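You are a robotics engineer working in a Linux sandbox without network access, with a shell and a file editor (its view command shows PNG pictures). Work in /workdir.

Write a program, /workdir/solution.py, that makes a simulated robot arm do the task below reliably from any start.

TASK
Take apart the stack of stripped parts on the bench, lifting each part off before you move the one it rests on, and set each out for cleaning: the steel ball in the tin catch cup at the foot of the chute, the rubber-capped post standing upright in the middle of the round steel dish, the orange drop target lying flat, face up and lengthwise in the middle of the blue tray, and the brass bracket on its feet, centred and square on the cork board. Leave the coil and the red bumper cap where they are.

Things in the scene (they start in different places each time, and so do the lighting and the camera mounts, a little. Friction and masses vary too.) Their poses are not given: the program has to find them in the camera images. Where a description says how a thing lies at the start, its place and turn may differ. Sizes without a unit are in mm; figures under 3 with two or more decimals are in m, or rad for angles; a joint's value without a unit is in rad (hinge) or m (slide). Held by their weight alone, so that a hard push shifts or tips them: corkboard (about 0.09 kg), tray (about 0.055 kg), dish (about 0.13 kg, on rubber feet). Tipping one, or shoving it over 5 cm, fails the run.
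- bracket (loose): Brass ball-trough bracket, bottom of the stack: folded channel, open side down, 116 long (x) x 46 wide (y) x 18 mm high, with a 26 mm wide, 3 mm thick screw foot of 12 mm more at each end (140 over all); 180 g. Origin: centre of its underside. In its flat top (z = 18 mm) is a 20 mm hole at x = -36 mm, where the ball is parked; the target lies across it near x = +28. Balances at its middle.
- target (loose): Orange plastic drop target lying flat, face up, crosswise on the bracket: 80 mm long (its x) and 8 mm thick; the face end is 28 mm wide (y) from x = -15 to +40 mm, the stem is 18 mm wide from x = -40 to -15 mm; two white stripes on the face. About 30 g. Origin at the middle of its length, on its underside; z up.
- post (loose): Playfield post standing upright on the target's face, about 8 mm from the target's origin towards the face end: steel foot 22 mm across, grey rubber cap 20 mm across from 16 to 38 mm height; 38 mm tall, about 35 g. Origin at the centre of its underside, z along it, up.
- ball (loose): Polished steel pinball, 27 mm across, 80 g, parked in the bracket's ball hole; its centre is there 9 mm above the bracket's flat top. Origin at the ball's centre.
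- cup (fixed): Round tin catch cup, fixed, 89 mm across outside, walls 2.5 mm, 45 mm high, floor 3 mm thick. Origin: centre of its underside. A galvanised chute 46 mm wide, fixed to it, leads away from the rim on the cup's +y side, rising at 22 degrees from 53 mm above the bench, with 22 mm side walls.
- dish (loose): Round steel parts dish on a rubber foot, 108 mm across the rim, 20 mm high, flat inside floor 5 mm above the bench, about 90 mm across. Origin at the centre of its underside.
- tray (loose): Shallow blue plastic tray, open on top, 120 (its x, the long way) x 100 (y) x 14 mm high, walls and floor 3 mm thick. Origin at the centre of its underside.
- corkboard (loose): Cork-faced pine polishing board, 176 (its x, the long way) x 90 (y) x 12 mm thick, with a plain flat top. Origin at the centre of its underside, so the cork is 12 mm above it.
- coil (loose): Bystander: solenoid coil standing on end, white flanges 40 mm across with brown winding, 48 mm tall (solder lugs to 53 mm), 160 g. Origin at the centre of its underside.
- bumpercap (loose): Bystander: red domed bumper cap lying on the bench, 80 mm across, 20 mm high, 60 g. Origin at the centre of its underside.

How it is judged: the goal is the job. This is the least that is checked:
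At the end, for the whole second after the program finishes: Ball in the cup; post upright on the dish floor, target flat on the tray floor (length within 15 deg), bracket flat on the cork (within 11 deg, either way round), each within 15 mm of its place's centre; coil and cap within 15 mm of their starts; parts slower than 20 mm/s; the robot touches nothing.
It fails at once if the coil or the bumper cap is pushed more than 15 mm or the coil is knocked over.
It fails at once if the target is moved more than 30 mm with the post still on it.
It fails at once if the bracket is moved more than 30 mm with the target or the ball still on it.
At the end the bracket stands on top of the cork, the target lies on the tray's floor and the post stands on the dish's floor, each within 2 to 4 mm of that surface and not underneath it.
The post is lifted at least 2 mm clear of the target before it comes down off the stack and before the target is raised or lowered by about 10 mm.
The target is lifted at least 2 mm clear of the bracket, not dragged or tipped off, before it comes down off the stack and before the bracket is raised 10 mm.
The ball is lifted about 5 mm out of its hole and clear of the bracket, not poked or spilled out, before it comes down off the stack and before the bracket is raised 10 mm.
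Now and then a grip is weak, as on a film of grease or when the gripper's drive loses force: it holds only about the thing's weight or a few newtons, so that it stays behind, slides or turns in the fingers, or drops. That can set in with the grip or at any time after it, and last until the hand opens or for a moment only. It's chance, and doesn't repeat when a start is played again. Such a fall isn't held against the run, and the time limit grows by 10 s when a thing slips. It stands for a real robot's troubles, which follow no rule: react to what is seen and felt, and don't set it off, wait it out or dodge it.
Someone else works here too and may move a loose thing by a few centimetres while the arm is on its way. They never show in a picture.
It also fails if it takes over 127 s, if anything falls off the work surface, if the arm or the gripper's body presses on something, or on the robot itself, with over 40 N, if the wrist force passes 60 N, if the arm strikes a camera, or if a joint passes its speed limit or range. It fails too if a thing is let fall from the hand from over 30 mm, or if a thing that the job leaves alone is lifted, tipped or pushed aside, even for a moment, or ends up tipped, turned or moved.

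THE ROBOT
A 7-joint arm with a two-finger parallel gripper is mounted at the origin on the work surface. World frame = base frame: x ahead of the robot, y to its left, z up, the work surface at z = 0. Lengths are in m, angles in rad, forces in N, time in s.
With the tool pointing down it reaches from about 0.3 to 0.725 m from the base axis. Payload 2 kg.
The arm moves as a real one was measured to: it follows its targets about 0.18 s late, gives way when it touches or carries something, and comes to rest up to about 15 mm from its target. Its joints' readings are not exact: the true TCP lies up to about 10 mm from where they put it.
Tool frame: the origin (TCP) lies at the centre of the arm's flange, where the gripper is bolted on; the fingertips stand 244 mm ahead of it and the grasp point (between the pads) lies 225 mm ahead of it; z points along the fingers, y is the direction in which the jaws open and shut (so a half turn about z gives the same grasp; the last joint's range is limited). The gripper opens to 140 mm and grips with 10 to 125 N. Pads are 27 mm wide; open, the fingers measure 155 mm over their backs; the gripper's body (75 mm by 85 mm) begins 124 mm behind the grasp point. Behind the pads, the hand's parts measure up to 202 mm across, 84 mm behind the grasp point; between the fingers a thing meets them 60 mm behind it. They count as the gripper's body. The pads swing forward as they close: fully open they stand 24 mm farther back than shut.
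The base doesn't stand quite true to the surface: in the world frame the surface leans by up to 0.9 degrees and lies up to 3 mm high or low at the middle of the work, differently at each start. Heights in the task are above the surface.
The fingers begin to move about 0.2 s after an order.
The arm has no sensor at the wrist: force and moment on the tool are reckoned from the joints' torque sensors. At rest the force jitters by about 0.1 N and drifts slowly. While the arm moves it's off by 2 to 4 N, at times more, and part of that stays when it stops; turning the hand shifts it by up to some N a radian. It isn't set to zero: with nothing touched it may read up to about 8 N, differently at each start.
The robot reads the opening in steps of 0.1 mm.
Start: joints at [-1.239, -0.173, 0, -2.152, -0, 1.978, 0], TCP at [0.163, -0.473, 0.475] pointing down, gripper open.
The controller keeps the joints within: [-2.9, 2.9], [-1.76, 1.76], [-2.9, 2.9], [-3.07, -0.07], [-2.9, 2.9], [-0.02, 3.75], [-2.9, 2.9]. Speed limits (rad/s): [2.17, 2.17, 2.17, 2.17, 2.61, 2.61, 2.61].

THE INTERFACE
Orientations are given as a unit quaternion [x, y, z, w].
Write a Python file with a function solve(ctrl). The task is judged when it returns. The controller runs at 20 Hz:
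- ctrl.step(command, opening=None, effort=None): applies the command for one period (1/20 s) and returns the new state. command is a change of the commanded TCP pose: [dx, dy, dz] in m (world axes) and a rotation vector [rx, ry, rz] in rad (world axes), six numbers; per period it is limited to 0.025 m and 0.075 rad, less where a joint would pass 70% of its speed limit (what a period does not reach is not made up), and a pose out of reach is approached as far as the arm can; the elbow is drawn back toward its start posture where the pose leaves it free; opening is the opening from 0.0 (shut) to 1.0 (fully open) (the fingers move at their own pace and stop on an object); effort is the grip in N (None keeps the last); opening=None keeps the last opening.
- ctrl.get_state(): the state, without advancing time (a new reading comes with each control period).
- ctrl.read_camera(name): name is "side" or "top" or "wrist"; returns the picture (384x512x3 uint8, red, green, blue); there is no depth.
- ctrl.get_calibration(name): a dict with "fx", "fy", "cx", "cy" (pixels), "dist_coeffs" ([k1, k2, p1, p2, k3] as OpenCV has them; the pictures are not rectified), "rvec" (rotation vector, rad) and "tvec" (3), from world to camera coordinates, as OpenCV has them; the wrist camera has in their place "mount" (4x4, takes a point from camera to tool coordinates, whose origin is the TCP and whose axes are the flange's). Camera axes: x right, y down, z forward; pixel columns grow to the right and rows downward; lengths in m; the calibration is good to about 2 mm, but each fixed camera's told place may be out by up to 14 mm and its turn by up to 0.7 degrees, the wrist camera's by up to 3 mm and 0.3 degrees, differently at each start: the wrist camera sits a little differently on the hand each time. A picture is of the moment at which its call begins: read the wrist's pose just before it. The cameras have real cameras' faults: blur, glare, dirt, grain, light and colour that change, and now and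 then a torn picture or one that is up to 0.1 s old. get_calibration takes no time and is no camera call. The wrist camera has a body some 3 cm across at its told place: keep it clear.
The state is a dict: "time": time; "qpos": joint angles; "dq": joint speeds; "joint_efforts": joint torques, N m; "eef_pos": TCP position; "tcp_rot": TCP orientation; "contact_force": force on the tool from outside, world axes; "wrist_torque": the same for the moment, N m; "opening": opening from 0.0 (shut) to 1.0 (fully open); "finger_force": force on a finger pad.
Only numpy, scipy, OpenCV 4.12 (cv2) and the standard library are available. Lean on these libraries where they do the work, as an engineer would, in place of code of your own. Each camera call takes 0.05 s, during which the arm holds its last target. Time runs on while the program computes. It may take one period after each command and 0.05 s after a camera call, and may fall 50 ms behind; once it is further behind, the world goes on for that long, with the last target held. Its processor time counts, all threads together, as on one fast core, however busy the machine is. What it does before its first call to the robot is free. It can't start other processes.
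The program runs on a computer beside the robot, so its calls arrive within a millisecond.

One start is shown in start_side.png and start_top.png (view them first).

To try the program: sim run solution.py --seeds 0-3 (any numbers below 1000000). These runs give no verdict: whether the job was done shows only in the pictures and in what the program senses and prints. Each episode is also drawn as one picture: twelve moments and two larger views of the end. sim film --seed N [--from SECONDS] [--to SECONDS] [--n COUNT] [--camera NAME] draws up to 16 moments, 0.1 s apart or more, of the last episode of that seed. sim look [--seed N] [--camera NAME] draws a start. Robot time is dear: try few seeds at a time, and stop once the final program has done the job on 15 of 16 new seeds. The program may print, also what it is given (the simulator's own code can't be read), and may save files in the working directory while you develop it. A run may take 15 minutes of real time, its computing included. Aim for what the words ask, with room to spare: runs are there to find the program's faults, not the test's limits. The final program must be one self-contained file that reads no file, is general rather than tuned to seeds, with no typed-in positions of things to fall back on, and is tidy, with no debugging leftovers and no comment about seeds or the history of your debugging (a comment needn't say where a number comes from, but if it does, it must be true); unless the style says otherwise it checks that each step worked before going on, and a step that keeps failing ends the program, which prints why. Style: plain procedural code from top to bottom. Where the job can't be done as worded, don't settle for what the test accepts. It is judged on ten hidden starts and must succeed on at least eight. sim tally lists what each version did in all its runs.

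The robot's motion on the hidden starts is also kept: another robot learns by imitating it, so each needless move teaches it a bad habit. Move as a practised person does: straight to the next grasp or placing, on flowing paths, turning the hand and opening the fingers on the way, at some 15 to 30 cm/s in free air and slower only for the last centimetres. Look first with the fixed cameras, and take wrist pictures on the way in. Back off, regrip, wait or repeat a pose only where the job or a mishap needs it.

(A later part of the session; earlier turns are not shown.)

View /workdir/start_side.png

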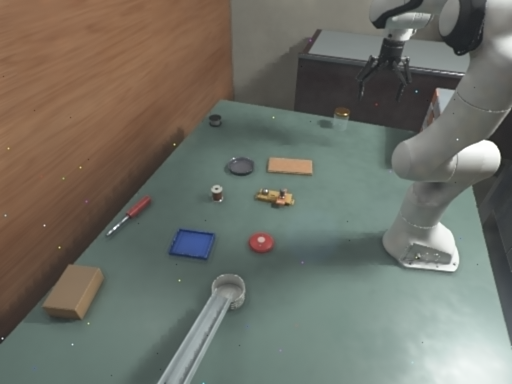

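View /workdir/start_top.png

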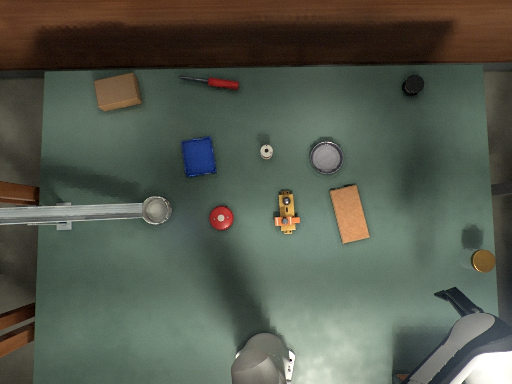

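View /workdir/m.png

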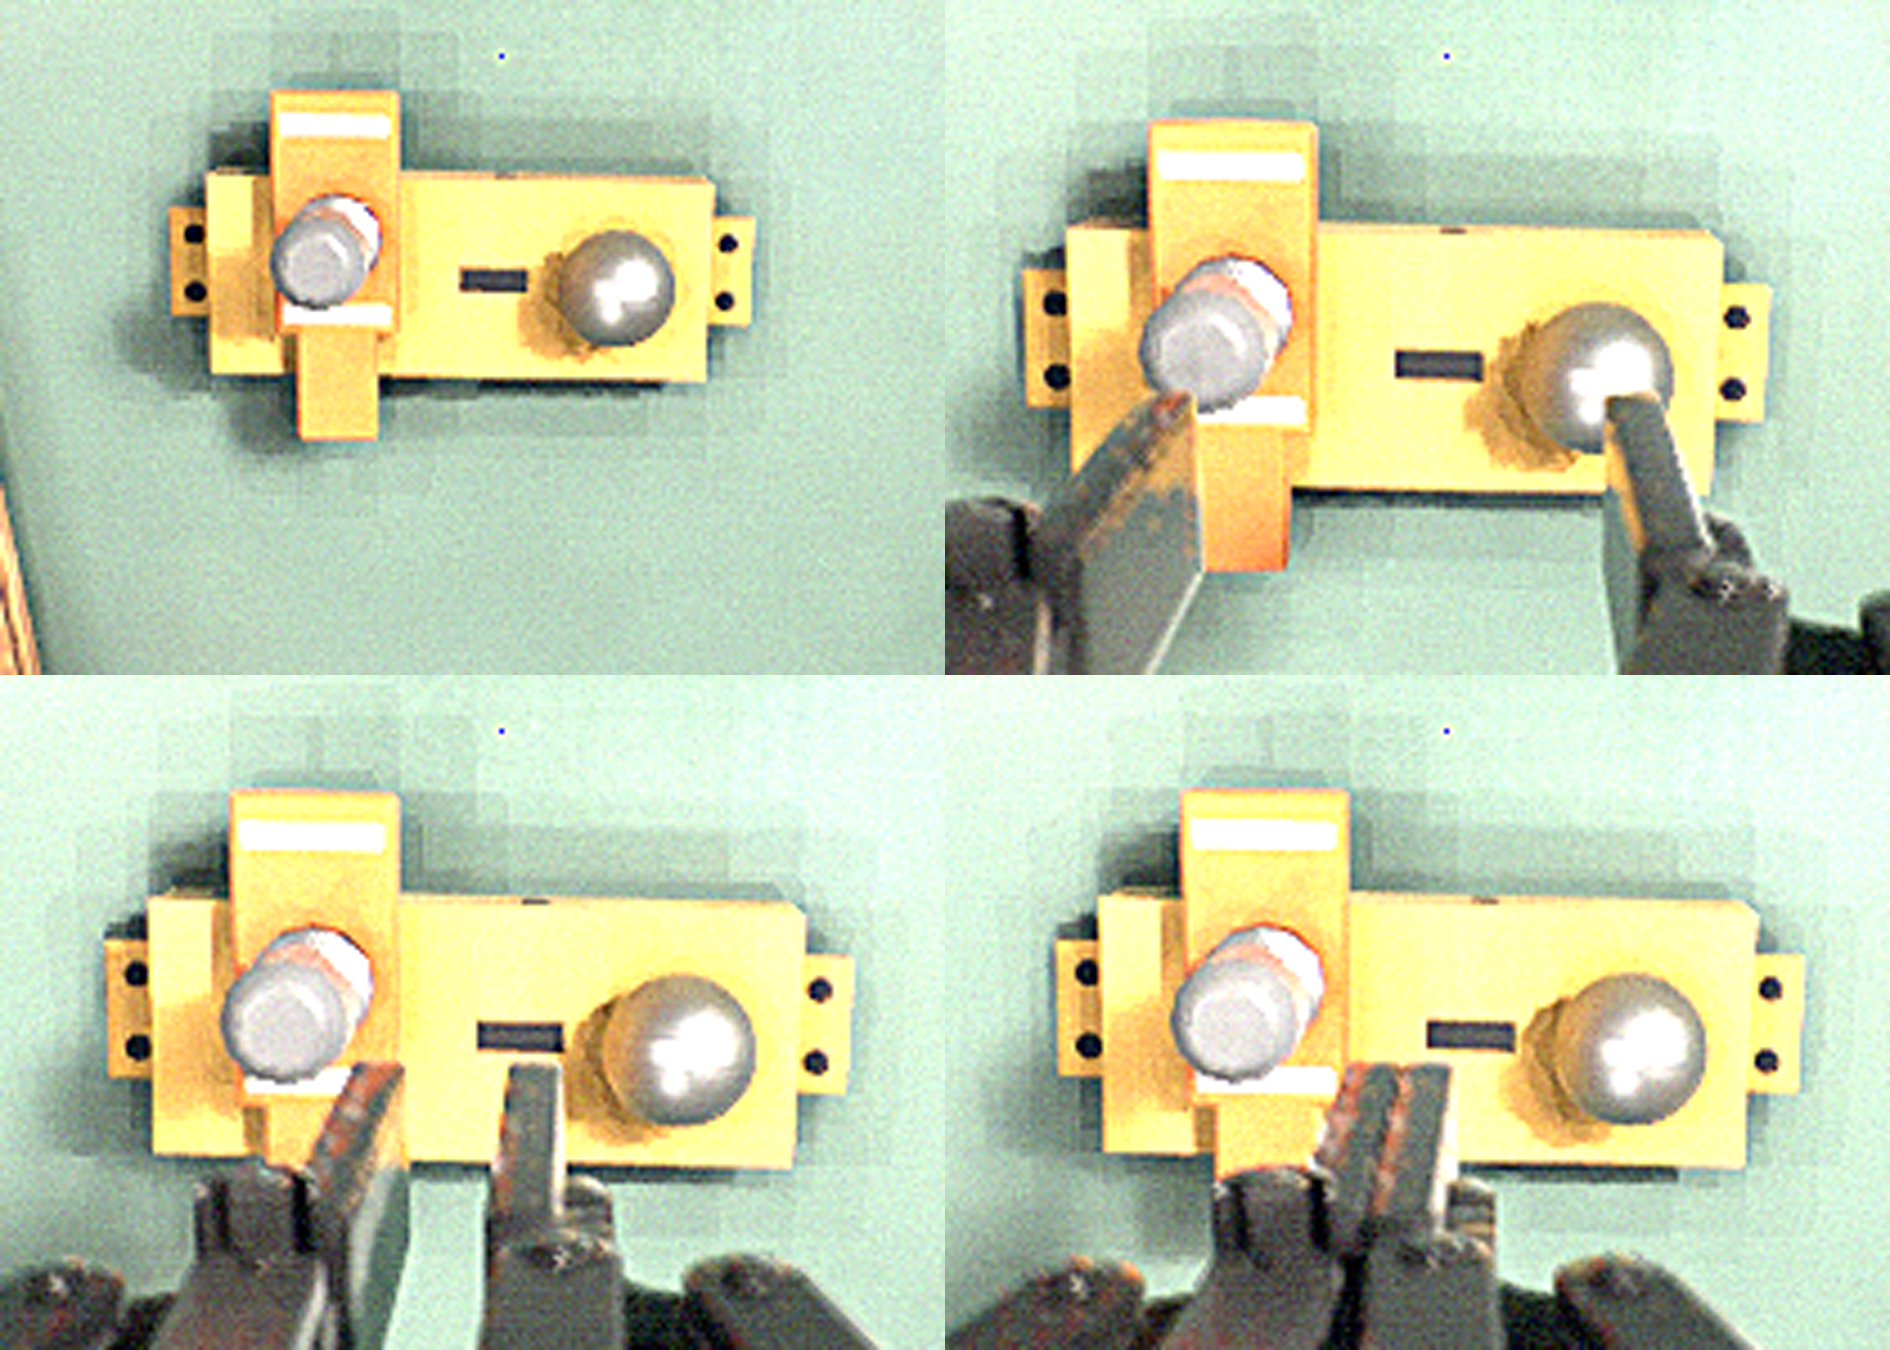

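```bash
cd /workdir; cat > arm.py <<'E'
import numpy as np,pickle
from scipy.spatial.transform import Rotation as Rot
A=[0,0,0,.0825,-.0825,0,.088];D=[.333,0,.316,0,.384,0,.107];AL=np.array([0,-1,1,1,-1,1,1])*np.pi/2
def fk(q):
    T=np.eye(4);ax=[];o=[]
    for a,dd,al,t in zip(A,D,AL,q):
        ca,sa,c,s=np.cos(al),np.sin(al),np.cos(t),np.sin(t)
        T=T@np.array([[c,-s,0,a],[s*ca,c*ca,-sa,-sa*dd],[s*sa,c*sa,ca,ca*dd],[0,0,0,1]]);ax.append(T[:3,2]);o.append(T[:3,3])
    ax=np.array(ax);o=np.array(o)
    return T,np.vstack([np.cross(ax,T[:3,3]-o).T,ax.T])
Q0=np.array([-1.239,-.173,0,-2.152,0,1.978,0])
def ik(q,P,R,k):
    for it in range(3):
        T,J=fk(q);e=np.r_[P-T[:3,3],Rot.from_matrix(R@T[:3,:3].T).as_rotvec()];Ji=np.linalg.pinv(J)
        q=q+Ji@e+(k*(np.eye(7)-Ji@J)@(Q0-q) if it==0 else 0)
    return q
E
cat > an2.py <<'E'
from arm import *
from scipy.optimize import least_squares
np.set_printoptions(precision=3,suppress=True,linewidth=200)
L=pickle.load(open('d/p1.pkl','rb'))['log'][:-3]
q=np.array([l[2]['qpos'] for l in L]);dq=np.array([l[2]['dq'] for l in L]);t=np.array([l[2]['time'] for l in L])
best=None
for k in (.01,.015,.02,.025,.03,.04,.05):
    x=Q0.copy();qd=[]
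    for P,Q,s in L: x=ik(x,P,Rot.from_quat(Q).as_matrix(),k);qd.append(x)
    qd=np.array(qd);e=np.std((qd-q-.15*dq)[:,2]);print(k,e)
    if best is None or e<best[0]:best=(e,k,qd)
qd=best[2];Js=np.array([fk(x)[1] for x in q]);ddq=np.gradient(dq,t,axis=0)
mov=np.abs(dq)>.012
Kq=np.array([40,30,50,25,35,25,10.])
def res(p):
    kx=np.repeat(p[:2],3);kxd=np.repeat(p[2:4],3);kd=p[4:11];f=p[11:18];m=p[18:25];b=p[25:32]
    e=qd-q
    tau=Kq*e+np.einsum('nij,ni->nj',Js,kx*np.einsum('nij,nj->ni',Js,e)-kxd*np.einsum('nij,nj->ni',Js,dq))-kd*dq-m*ddq-b
    return np.where(mov,tau-f*np.sign(dq),np.sign(tau)*np.maximum(np.abs(tau)-f,0))
r=least_squares(lambda p:res(p).ravel(),np.r_[750,15,37,2,4,6,5,5,3,2,1,np.ones(7)*.5,np.zeros(14)],loss='soft_l1',f_scale=.1)
p=r.x;print(p[:4],'\nkd',p[4:11],'\nf',p[11:18],'\nm',p[18:25],'\nb',p[25:]);print(res(p).std(0),mov.sum(0))
np.save('d/armp.npy',np.r_[p,best[1]])
E
python3 an2.py
```

```text
0.01 0.16997522172628327
0.015 0.18673351591653758
0.02 0.20091634526110932
0.025 0.21194919788175381
0.03 0.2203838176434889
0.04 0.23189894334201966
0.05 0.23906383821504903
[-68.549   0.219 -38.142   3.011] 
kd [ 22.997   6.345 -96.748   6.289 -56.753   2.727  -1.198] 
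f [5.405 0.964 7.355 1.28  6.839 0.881 1.419] 
m [ 0.654  0.385  2.501  0.18  -1.772  0.452 -0.109] 
b [-20.101   0.002  24.025   0.358  -3.441  -0.216   0.782]
[4.087 0.355 6.286 0.389 3.241 0.219 0.445] [322 251 301 224  93 205 142]
```

```bash
cd /workdir; sed -i 's/@(Q0-q) if/@((Q0-q)*np.array([0,0,1,0,0,0,0])) if/' arm.py; sed -i 's/(.01,.015,.02,.025,.03,.04,.05)/(.025,.03,.033,.035,.0375,.04,.05)/' an2.py; python3 an2.py
```

```text
0.025 0.02451562177096962
0.03 0.011539691878778784
0.033 0.006797411914756159
0.035 0.007217735891019681
0.0375 0.010888949483285369
0.04 0.015463996727026046
0.05 0.03273384711914184
[48.863 -0.909  5.081 -0.322] 
kd [7.426 6.905 6.597 6.046 5.597 3.856 1.963] 
f [0.271 0.769 0.315 0.89  0.818 0.582 0.27 ] 
m [1.398 0.724 0.097 0.508 0.229 0.381 0.106] 
b [-0.461 -0.257  0.711 -0.167 -0.166  0.046 -0.054]
[0.249 0.273 0.289 0.172 0.102 0.123 0.044] [322 251 301 224  93 205 142]
```

```bash
cd /workdir; cat > vis.py <<'E'
import cv2
import numpy as np
from scipy.optimize import least_squares
from scipy.spatial.transform import Rotation

MM = 0.001


# ---------------------------------------------------------------- geometry

def frame(position, yaw=0.0):
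    """4x4 pose of something level, turned by yaw."""
    pose = np.eye(4)
    pose[:2, :2] = [[np.cos(yaw), -np.sin(yaw)], [np.sin(yaw), np.cos(yaw)]]
    pose[:3, 3] = position
    return pose


def apply(pose, points):
    return np.asarray(points) @ pose[:3, :3].T + pose[:3, 3]


def heading(pose):
    return np.arctan2(pose[1, 0], pose[0, 0])


def wrap(angle, period=2 * np.pi):
    return (angle + period / 2) % period - period / 2


def box(xs, ys, zs):
    """Corner points, given in mm."""
    return np.array([(x, y, z) for x in xs for y in ys for z in zs]) * MM


def rings(*radii_and_heights):
    """Points on level circles about the z axis, given in mm."""
    angles = np.linspace(0, 2 * np.pi, 32, endpoint=False)
    return np.array([(r * np.cos(a), r * np.sin(a), z) for r, z in radii_and_heights for a in angles]) * MM


# Each thing is a list of convex pieces, upper ones first, each with whether it hides the later ones.
SHAPES = {
    "ball": [(rings(*[(13.5 * np.cos(a), 13.5 * np.sin(a)) for a in np.linspace(-1.4, 1.4, 15)]), True)],
    "post": [(rings((8, 38), (10, 35.5), (10, 16)), True), (rings((11, 0), (11, 4)), True)],
    "target": [(box((28, 33), (-12, 12), (8,)), False), (box((-13, -8), (-12, 12), (8,)), False),
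               (box((-15, 40), (-14, 14), (0, 8)), True), (box((-40, -15), (-9, 9), (0, 8)), True)],
    "bracket": [(box((-15, 0), (-2.5, 2.5), (18,)), False), (box((-58, 58), (-23, 23), (0, 18)), True),
                (box((-70, 70), (-13, 13), (0, 3)), True)],
    "cup": [(np.vstack([box((-23,), (y,), (z,)) for y, z in ((44, 75), (150, 118))]), False),
            (np.vstack([box((23,), (y,), (z,)) for y, z in ((44, 75), (150, 118))]), False),
            (rings((43.5, 45)), False)],
    "dish": [(rings((45, 5)), False), (rings((54, 20)), True)],
    "tray": [(box((-60, 60), (-50, 50), (0, 14)), True)],
    "cork": [(box((-88, 88), (-45, 45), (0, 12)), True)],
    "coil": [(rings((6, 48)), False), (rings((20, 48)), True)],
    "cap": [(rings((11, 20)), False), (rings((40, 4)), True)],
}
# Weights of red, green and blue that set a thing off from the green bench.
WARM, BLUE, GREY = (0.7, 0.0, -0.7), (-0.3, -0.7, 1.0), (1.0, -1.5, 0.5)
TINTS = {"ball": GREY, "post": GREY, "target": (1.0, -1.0, 0.0), "bracket": WARM, "cup": GREY, "dish": GREY,
         "tray": BLUE, "cork": WARM, "coil": GREY, "cap": (1.0, -1.0, 0.0)}
# Edges are sought in brightness and two colour differences, which shadows hardly change.
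CHANNELS = np.array([[0.2, 0.2, 0.2], [1.0, -1.0, 0.0], [0.0, -0.7, 0.7]], np.float32)


def tip_reach(gap):
    """Distance from the flange to the fingertips, which swing back as they open."""
    return 0.1441 + np.sqrt(0.1 ** 2 - (gap / 2 - 0.005) ** 2)


def hand_pieces(gap):
    """Convex pieces of the fingers in the tool frame; the first two are the pads."""
    y, z = gap / 2 / MM, tip_reach(gap) / MM
    pad = box((-13.5, 13.5), (y, y + 7.5), (z - 65, z))
    knuckle = box((-15, 15), (y, y + 19), (z - 75, z - 40))
    links = np.vstack([box((-18, 18), (y, y + 36), (z - 62,)), box((-20, 20), (5, 64), (100,))])
    return [piece * (1, side, 1) for piece in (pad, knuckle, links) for side in (1, -1)]


# ------------------------------------------------------------------ vision

def make_view(image, calibration, to_camera):
    """A picture with all that is needed to project into it."""
    c = calibration
    return {"image": image, "to_camera": to_camera, "distortion": np.asarray(c["dist_coeffs"], float),
            "matrix": np.array([[c["fx"], 0, c["cx"]], [0, c["fy"], c["cy"]], [0, 0, 1]]),
            "eye": np.linalg.inv(to_camera)[:3, 3], "hidden": np.zeros(image.shape[:2], np.uint8)}


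def project(view, points):
    local = apply(view["to_camera"], points)
    local[:, 2] = np.maximum(local[:, 2], 0.02)
    local[:, :2] = np.clip(local[:, :2], -1.5 * local[:, 2:], 1.5 * local[:, 2:])
    return cv2.projectPoints(local, np.zeros(3), np.zeros(3), view["matrix"], view["distortion"])[0][:, 0]


def cover(view, pieces, margin=3):
    """A copy of the view in which the given convex pieces (world points) count as hiding what is behind."""
    hidden = view["hidden"].copy()
    for piece in pieces:
        hull = cv2.convexHull(np.round(project(view, piece)).astype(np.int32))
        cv2.fillConvexPoly(hidden, hull, 1)
        cv2.polylines(hidden, [hull], True, 1, 2 * margin)
    return {**view, "hidden": hidden}


def pieces_of(name, pose):
    return [apply(pose, points) for points, solid in SHAPES[name] if solid]


def outline(view, shape, pose, spacing):
    """World points along the edges that the shape shows to the camera, and the edges' directions."""
    points, directions, in_front = [], [], []
    for corners, solid in shape:
        corners = apply(pose, corners)
        pixels = project(view, corners).astype(np.float32)
        order = cv2.convexHull(pixels, returnPoints=False)[:, 0]
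        loop = corners[np.append(order, order[0])]
        sides = np.diff(loop, axis=0)
        run = np.append(0, np.cumsum(np.linalg.norm(np.diff(pixels[np.append(order, order[0])], axis=0), axis=1)))
        stations = np.arange(spacing / 2, run[-1], spacing)
        side = np.searchsorted(run, stations) - 1
        along = loop[side] + sides[side] * ((stations - run[side]) / np.diff(run)[side])[:, None]
        seen = np.ones(len(along), bool)
        if in_front and len(along):
            seen = np.array([all(cv2.pointPolygonTest(hull, (u, v), True) < -1.5 for hull in in_front)
                             for u, v in project(view, along)])
        points.append(along[seen])
        directions.append(sides[side][seen])
        if solid:
            in_front.append(pixels[order])
    directions = np.vstack(directions)
    return np.vstack(points), directions / np.linalg.norm(directions, axis=1, keepdims=True)


def plan_maps(view, centre, half_size, cell):
    """The picture seen from straight above, on the level of centre: colours, edge directions, visibility."""
    size = (2 * np.ceil(np.ones(2) * half_size / cell) + 1).astype(int)
    corner = np.append(centre[:2] - (size - 1) / 2 * cell, centre[2])
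    to_plane = view["to_camera"][:3] @ np.array([[cell, 0, corner[0]], [0, cell, corner[1]], [0, 0, corner[2]], [0, 0, 1]])
    maps = cv2.initUndistortRectifyMap(view["matrix"], view["distortion"], np.linalg.inv(to_plane), np.eye(3),
                                       tuple(size), cv2.CV_32FC1)
    pixels_per_cell = view["matrix"][0, 0] * cell / np.linalg.norm(view["eye"] - centre)
    smooth = cv2.GaussianBlur(view["image"], (0, 0), max(0.6, 0.45 * pixels_per_cell))
    colour = cv2.remap(smooth, *maps, cv2.INTER_LINEAR, borderMode=cv2.BORDER_REPLICATE).astype(np.float32)
    visible = cv2.remap(view["hidden"], *maps, cv2.INTER_NEAREST, borderValue=1) == 0
    if not visible.any():
        return None
    channels = cv2.transform(colour, CHANNELS)
    gx, gy = cv2.Sobel(channels, -1, 1, 0, scale=1 / 8), cv2.Sobel(channels, -1, 0, 1, scale=1 / 8)
    xx, xy, yy = (cv2.transform(product, np.ones((1, 3))) for product in (gx * gx, gx * gy, gy * gy))
    energy = xx + yy
    weight = visible / (energy + 4 * np.median(energy[visible]) + 6)
    edges = cv2.GaussianBlur(np.dstack([(xx - yy) * weight, 2 * xy * weight]).astype(np.float32), (0, 0), 0.8)
    return corner, colour, edges, visible


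def search(view, name, guess, reach, turns, cell, allowed=None):
    """Best match of a thing's edges and colour within reach of the guess: (pose, score)."""
    shape = SHAPES[name]
    corners = np.vstack([points for points, _ in shape]) @ guess[:3, :3].T
    centre = guess[:3, 3] + (0, 0, corners[:, 2].max() * 0.7)
    eye = view["eye"]

    def flatten(points):
        return (eye + (points - eye) * ((centre[2] - eye[2]) / (points[:, 2:] - eye[2])))[:, :2]

    half = int(np.linalg.norm(flatten(corners + guess[:3, 3]) - centre[:2], axis=1).max() * 1.1 / cell) + 4
    maps = plan_maps(view, centre, np.asarray(reach) + half * cell, cell)
    if maps is None:
        return guess, 0.0
    corner, colour, edges, visible = maps
    tint = colour @ np.float32(TINTS[name])
    tint = np.tanh((tint - np.median(tint[visible])) / 30) * visible
    layers = np.dstack([edges, tint]).astype(np.float32)
    rows, columns = np.mgrid[half:layers.shape[0] - half, half:layers.shape[1] - half]
    places = corner[:2] + np.dstack([columns, rows]) * cell
    barred = ~allowed(places) if allowed else np.zeros(rows.shape, bool)
    spacing = view["matrix"][0, 0] * cell / np.linalg.norm(eye - centre)
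    best, best_score = guess, 0.0
    for turn in turns:
        pose = frame(guess[:3, 3], turn) @ frame(-guess[:3, 3]) @ guess
        points, directions = outline(view, shape, pose, spacing)
        flat = flatten(points)
        along = flatten(points + MM * directions) - flat
        angle = 2 * np.arctan2(along[:, 1], along[:, 0])
        cells = np.clip(np.round((flat - centre[:2]) / cell).astype(int) + half, 0, 2 * half)
        template = np.zeros((2 * half + 1, 2 * half + 1, 3), np.float32)
        np.add.at(template, (cells[:, 1], cells[:, 0]), -np.c_[np.cos(angle), np.sin(angle), 0 * angle] / len(angle))
        body = np.zeros(template.shape[:2], np.uint8)
        for piece in pieces_of(name, pose) or [apply(pose, shape[-1][0])]:
            cv2.fillConvexPoly(body, cv2.convexHull(np.round((flatten(piece) - centre[:2]) / cell + half).astype(np.int32)), 1)
        fringe = cv2.dilate(body, np.ones((7, 7), np.uint8)) - body
        template[..., 2] = 0.4 * (body / body.sum() - fringe / fringe.sum())
        scores = cv2.matchTemplate(layers, template, cv2.TM_CCORR)
        scores[barred] = 0
        row, column = np.unravel_index(scores.argmax(), scores.shape)
        if scores[row, column] > best_score:
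            best, best_score = pose, float(scores[row, column])
            best[:2, 3] = places[row, column]
    return best, best_score


def match_edges(view, points, directions, span):
    """Look across each visible model edge, span pixels either way, for the edge in the picture."""
    pixels = project(view, points)
    tangent = project(view, points + MM * directions) - pixels
    tangent /= np.linalg.norm(tangent, axis=1, keepdims=True) + 1e-9
    height, width = view["hidden"].shape
    cells = np.clip(np.round(pixels).astype(int), 0, (width - 1, height - 1))
    seen = (view["hidden"][cells[:, 1], cells[:, 0]] == 0) & np.all((pixels > 4) & (pixels < (width - 5, height - 5)), axis=1)
    if seen.sum() < 8:
        return None
    pixels, tangent = pixels[seen], tangent[seen]
    normal = tangent[:, ::-1] * (1, -1)
    steps = np.arange(-span - 1, span + 1.1, 0.5)
    profile = 0
    for shift in (-1.2, 0, 1.2):
        where = ((pixels + shift * tangent)[:, None] + steps[:, None] * normal[:, None]).astype(np.float32)
        profile = profile + cv2.remap(view["image"], where, None, cv2.INTER_LINEAR).astype(np.float32) / 3
    profile = profile @ CHANNELS.T
    slope = np.linalg.norm(profile[:, 4:] - profile[:, :-4], axis=2)
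    steps = steps[2:-2]
    peaks = (slope[:, 1:-1] >= slope[:, :-2]) & (slope[:, 1:-1] > slope[:, 2:])
    merit = peaks * slope[:, 1:-1] * np.exp(-0.5 * (steps[1:-1] / (0.7 * span)) ** 2)
    rows, pick = np.arange(len(pixels)), merit.argmax(axis=1) + 1
    before, at, after = (slope[rows, pick + i] for i in (-1, 0, 1))
    offset = steps[pick] + np.clip(0.25 * (before - after) / np.minimum(before - 2 * at + after, -1e-3), -0.5, 0.5)
    strength = peaks.any(axis=1) * np.clip((at - 6) / 16, 0, 1)
    return points[seen], pixels, normal, offset, strength


def refine(view, shape, guess, height_doubt, spacing=4.0):
    """Fit place, height and heading to the picture's edges: (pose, share of edges matched, share in view)."""
    pose = guess.copy()
    for span in (6, 4, 2.5):
        outline_points, directions = outline(view, shape, pose, spacing)
        matches = match_edges(view, outline_points, directions, span)
        if matches is None:
            return guess, 0.0, 0.0
        points, pixels, normal, offset, strength = matches
        spin = np.cross((0, 0, 1), points - pose[:3, 3])
        # Unknowns: x, y, z in mm, heading in mrad, and by how many pixels glare widens the outline.
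        columns = [np.sum((project(view, points + MM * move) - pixels) * normal, axis=1) for move in (*np.eye(3), spin)]
        jacobian = np.column_stack(columns + [np.ones(len(points))])
        prior = np.diag(np.array([1 / 20, 1 / 20, MM / height_doubt, 1 / 100, 1 / 0.15]) ** 2)
        pull = prior[:, 2] * (guess[2, 3] - pose[2, 3]) / MM
        change = np.zeros(5)
        for scale in (span / 2, span / 3, span / 4, span / 4):
            weight = strength / (1 + ((offset - jacobian @ change) / scale) ** 2) ** 2
            change = np.linalg.solve(jacobian.T * weight @ jacobian + prior, jacobian.T * weight @ offset + pull)
        pose = frame(pose[:3, 3] + change[:3] * MM, change[3] * MM) @ frame(-pose[:3, 3]) @ pose
    matched = np.mean(strength * (np.abs(offset - jacobian @ change) < 1.2))
    return pose, matched, len(points) / len(outline_points)
E
cat > tv.py <<'E'
from vis import *
import pickle,time,glob
cv2.setNumThreads(1)
def fixed(im,c):
    T=np.eye(4);T[:3,:3]=cv2.Rodrigues(c['rvec'])[0];T[:3,3]=c['tvec'];return make_view(im,c,T)
def tool(s):
    T=np.eye(4);T[:3,:3]=Rotation.from_quat(s['tcp_rot']).as_matrix();T[:3,3]=s['eef_pos'];return T
def draw(big,v,shape,pose,k,col=(0,0,255),off=(0,0)):
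    p,_=outline(v,shape,pose,3)
    for u in project(v,p):
        i=np.clip(np.round(u).astype(int),0,(511,383))
        if not v['hidden'][i[1],i[0]]: cv2.circle(big,tuple(np.round((u+.5-off)*k-.5).astype(int)),1,col,-1)
if __name__=='__main__':
    c=pickle.load(open(sorted(glob.glob('d/p0*'))[0],'rb'))['cal']['top'];out=[]
    for i in range(42):
        im=cv2.imread(f'top/{i}.png')[...,::-1].copy();v=fixed(im,c);big=im[...,::-1].copy();t=time.process_time();txt='';found=[]
        for n,turns in (('tray',np.arange(0,180,10)),('cork',np.arange(0,180,8)),('cap',[0]),('bracket',np.arange(0,180,10)),('cup',np.arange(-50,51,7)),('dish',[0]),('coil',[0])):
            def allowed(p):
                r=np.linalg.norm(p,axis=-1);ok=(r>.28)&(r<.78)
                for f in found: ok&=np.linalg.norm(p-f,axis=-1)>.06
                return ok
            p,s=search(v,n,frame((.52,0,0)),(.24,.46),np.radians(turns),.003,allowed)
            p,m,_=refine(v,SHAPES[n],p,.001,2);found.append(p[:2,3]);txt+=f' {n} {s:.2f} {m:.2f}'
            draw(big,v,SHAPES[n],p,1,(255,0,255))
        print(i,txt,round(time.process_time()-t,2));out.append(big[100:290,110:420])
    cv2.imwrite('m.png',np.vstack([np.hstack(out[i*6:i*6+6]) for i in range(7)]))
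E
OMP_NUM_THREADS=1 python3 tv.py
```

View /workdir/m.png

```text
0  tray 1.05 0.96 cork 1.19 1.00 cap 1.21 1.00 bracket 0.60 0.75 cup 0.82 0.92 dish 0.88 0.83 coil 0.91 1.00 3.78
1  tray 1.19 1.00 cork 1.19 1.00 cap 1.19 1.00 bracket 0.70 0.96 cup 0.93 0.86 dish 0.95 0.87 coil 0.91 1.00 3.72
2  tray 0.96 1.00 cork 1.05 1.00 cap 1.23 1.00 bracket 0.65 0.91 cup 0.71 0.95 dish 0.59 0.81 coil 0.89 1.00 3.67
3  tray 1.18 0.99 cork 1.18 1.00 cap 1.18 1.00 bracket 0.62 0.87 cup 0.84 0.98 dish 0.94 0.88 coil 0.92 1.00 3.67
4  tray 1.12 0.99 cork 1.22 1.00 cap 1.22 1.00 bracket 0.60 0.87 cup 0.95 0.92 dish 1.08 0.84 coil 0.91 1.00 3.64
5  tray 1.18 1.00 cork 1.13 1.00 cap 1.22 1.00 bracket 0.61 0.87 cup 0.89 0.97 dish 1.04 0.94 coil 0.93 1.00 3.7
6  tray 0.93 1.00 cork 0.92 1.00 cap 1.20 1.00 bracket 0.59 0.96 cup 0.71 0.94 dish 0.63 0.99 coil 0.96 1.00 3.72
7  tray 1.17 1.00 cork 1.18 1.00 cap 1.21 1.00 bracket 0.71 0.95 cup 0.86 0.82 dish 0.93 0.87 coil 0.95 1.00 3.84
8  tray 1.08 0.98 cork 1.11 0.99 cap 1.23 1.00 bracket 0.62 0.82 cup 0.81 0.92 dish 0.91 0.88 coil 0.95 1.00 3.72
9  tray 0.91 0.99 cork 1.05 1.00 cap 1.17 1.00 bracket 0.59 0.95 cup 0.67 0.90 dish 0.66 0.95 coil 0.77 0.96 3.71
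10  tray 1.16 1.00 cork 1.20 1.00 cap 1.24 1.00 bracket 0.60 0.93 cup 0.90 0.95 dish 0.91 0.86 coil 1.01 0.96 3.7
11  tray 1.15 0.98 cork 0.96 0.82 cap 1.29 1.00 bracket 0.69 0.82 cup 0.77 0.89 dish 0.79 0.89 coil 0.82 0.92 3.69
12  tray 1.17 1.00 cork 1.19 1.00 cap 1.22 1.00 bracket 0.53 0.74 cup 0.88 0.97 dish 0.86 0.91 coil 0.98 1.00 3.7
13  tray 0.97 1.00 cork 1.00 1.00 cap 1.26 1.00 bracket 0.62 0.88 cup 0.60 0.97 dish 0.56 0.88 coil 0.85 1.00 3.84
14  tray 1.11 1.00 cork 1.10 1.00 cap 1.25 1.00 bracket 0.62 0.92 cup 0.81 0.85 dish 1.02 0.94 coil 0.90 1.00 3.75
15  tray 1.19 1.00 cork 1.13 1.00 cap 1.24 1.00 bracket 0.69 0.91 cup 0.89 0.92 dish 0.95 0.75 coil 0.96 1.00 3.68
16  tray 1.04 1.00 cork 1.03 1.00 cap 1.20 1.00 bracket 0.69 0.92 cup 0.79 0.91 dish 0.52 0.73 coil 0.84 1.00 3.69
17  tray 1.17 1.00 cork 1.18 1.00 cap 1.24 1.00 bracket 0.63 0.94 cup 0.95 0.99 dish 0.94 0.85 coil 0.93 1.00 3.83
18  tray 1.07 1.00 cork 1.21 1.00 cap 1.18 1.00 bracket 0.72 0.92 cup 1.02 0.79 dish 1.00 0.94 coil 0.95 0.96 5.01
19  tray 1.15 1.00 cork 1.23 0.99 cap 1.24 1.00 bracket 0.62 0.92 cup 0.86 0.92 dish 0.89 0.84 coil 0.93 1.00 4.89
20  tray 1.12 1.00 cork 1.16 1.00 cap 1.24 0.98 bracket 0.58 0.84 cup 0.70 0.91 dish 0.92 0.94 coil 0.93 1.00 6.41
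21  tray 1.11 1.00 cork 1.24 1.00 cap 1.23 1.00 bracket 0.64 0.95 cup 0.91 0.90 dish 0.98 1.00 coil 0.88 1.00 5.93
22  tray 1.04 1.00 cork 1.09 1.00 cap 1.19 1.00 bracket 0.66 0.88 cup 0.88 0.98 dish 1.00 0.85 coil 0.95 0.96 5.59
23  tray 1.16 1.00 cork 1.21 1.00 cap 1.24 1.00 bracket 0.65 0.81 cup 0.91 0.76 dish 0.97 0.77 coil 0.96 1.00 6.11
24  tray 1.05 1.00 cork 1.13 1.00 cap 1.23 1.00 bracket 0.63 0.86 cup 0.88 0.96 dish 0.97 0.67 coil 0.87 1.00 6.22
25  tray 0.98 0.99 cork 1.11 0.99 cap 1.23 1.00 bracket 0.65 0.89 cup 0.80 0.90 dish 0.88 0.90 coil 0.86 1.00 6.3
26  tray 1.13 0.99 cork 1.11 0.99 cap 1.25 1.00 bracket 0.58 0.90 cup 0.92 0.91 dish 0.90 0.87 coil 0.88 1.00 6.33
27  tray 1.14 1.00 cork 1.22 1.00 cap 1.22 1.00 bracket 0.75 0.93 cup 0.91 0.85 dish 0.85 0.84 coil 0.95 1.00 6.25
28  tray 1.15 0.99 cork 1.15 0.99 cap 1.27 1.00 bracket 0.66 0.86 cup 0.86 0.86 dish 0.95 0.79 coil 0.93 0.96 6.31
29  tray 1.07 1.00 cork 1.22 1.00 cap 1.24 1.00 bracket 0.70 0.90 cup 0.88 0.90 dish 0.89 0.90 coil 0.99 1.00 6.39
30  tray 1.08 1.00 cork 1.21 1.00 cap 1.26 1.00 bracket 0.69 0.95 cup 0.86 0.92 dish 0.91 0.97 coil 0.91 1.00 5.75
31  tray 0.92 0.96 cork 1.01 0.58 cap 1.21 1.00 bracket 0.55 0.91 cup 0.44 0.90 dish 0.81 0.94 coil 0.74 1.00 6.02
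32  tray 1.10 1.00 cork 1.18 1.00 cap 1.22 1.00 bracket 0.61 0.90 cup 0.78 0.96 dish 0.82 0.73 coil 0.96 1.00 6.55
33  tray 1.11 1.00 cork 1.21 1.00 cap 1.24 1.00 bracket 0.66 0.96 cup 0.89 0.98 dish 0.96 0.92 coil 0.92 1.00 6.49
34  tray 1.10 1.00 cork 1.12 1.00 cap 1.27 1.00 bracket 0.65 0.88 cup 0.97 0.87 dish 0.95 0.82 coil 0.88 0.96 6.73
35  tray 1.11 1.00 cork 1.20 1.00 cap 1.22 1.00 bracket 0.56 0.61 cup 0.90 0.85 dish 0.95 0.83 coil 0.93 1.00 6.03
36  tray 1.09 1.00 cork 1.12 0.99 cap 1.22 1.00 bracket 0.57 0.90 cup 0.88 0.91 dish 0.81 0.89 coil 1.00 1.00 5.03
37  tray 1.11 1.00 cork 1.19 1.00 cap 1.15 1.00 bracket 0.63 0.88 cup 0.85 0.95 dish 0.86 0.82 coil 0.94 0.92 5.08
38  tray 1.10 1.00 cork 1.18 1.00 cap 1.20 1.00 bracket 0.63 0.86 cup 0.91 0.84 dish 0.90 0.81 coil 0.91 1.00 5.58
39  tray 0.92 0.70 cork 1.12 0.82 cap 1.21 1.00 bracket 0.61 0.88 cup 0.85 0.94 dish 0.73 0.84 coil 0.88 1.00 6.27
40  tray 1.11 1.00 cork 1.20 1.00 cap 1.23 1.00 bracket 0.70 0.94 cup 0.84 0.92 dish 0.88 0.80 coil 0.93 1.00 6.69
41  tray 1.18 1.00 cork 1.14 1.00 cap 1.21 1.00 bracket 0.70 0.87 cup 0.91 0.90 dish 0.93 0.75 coil 0.93 1.00 6.26
```

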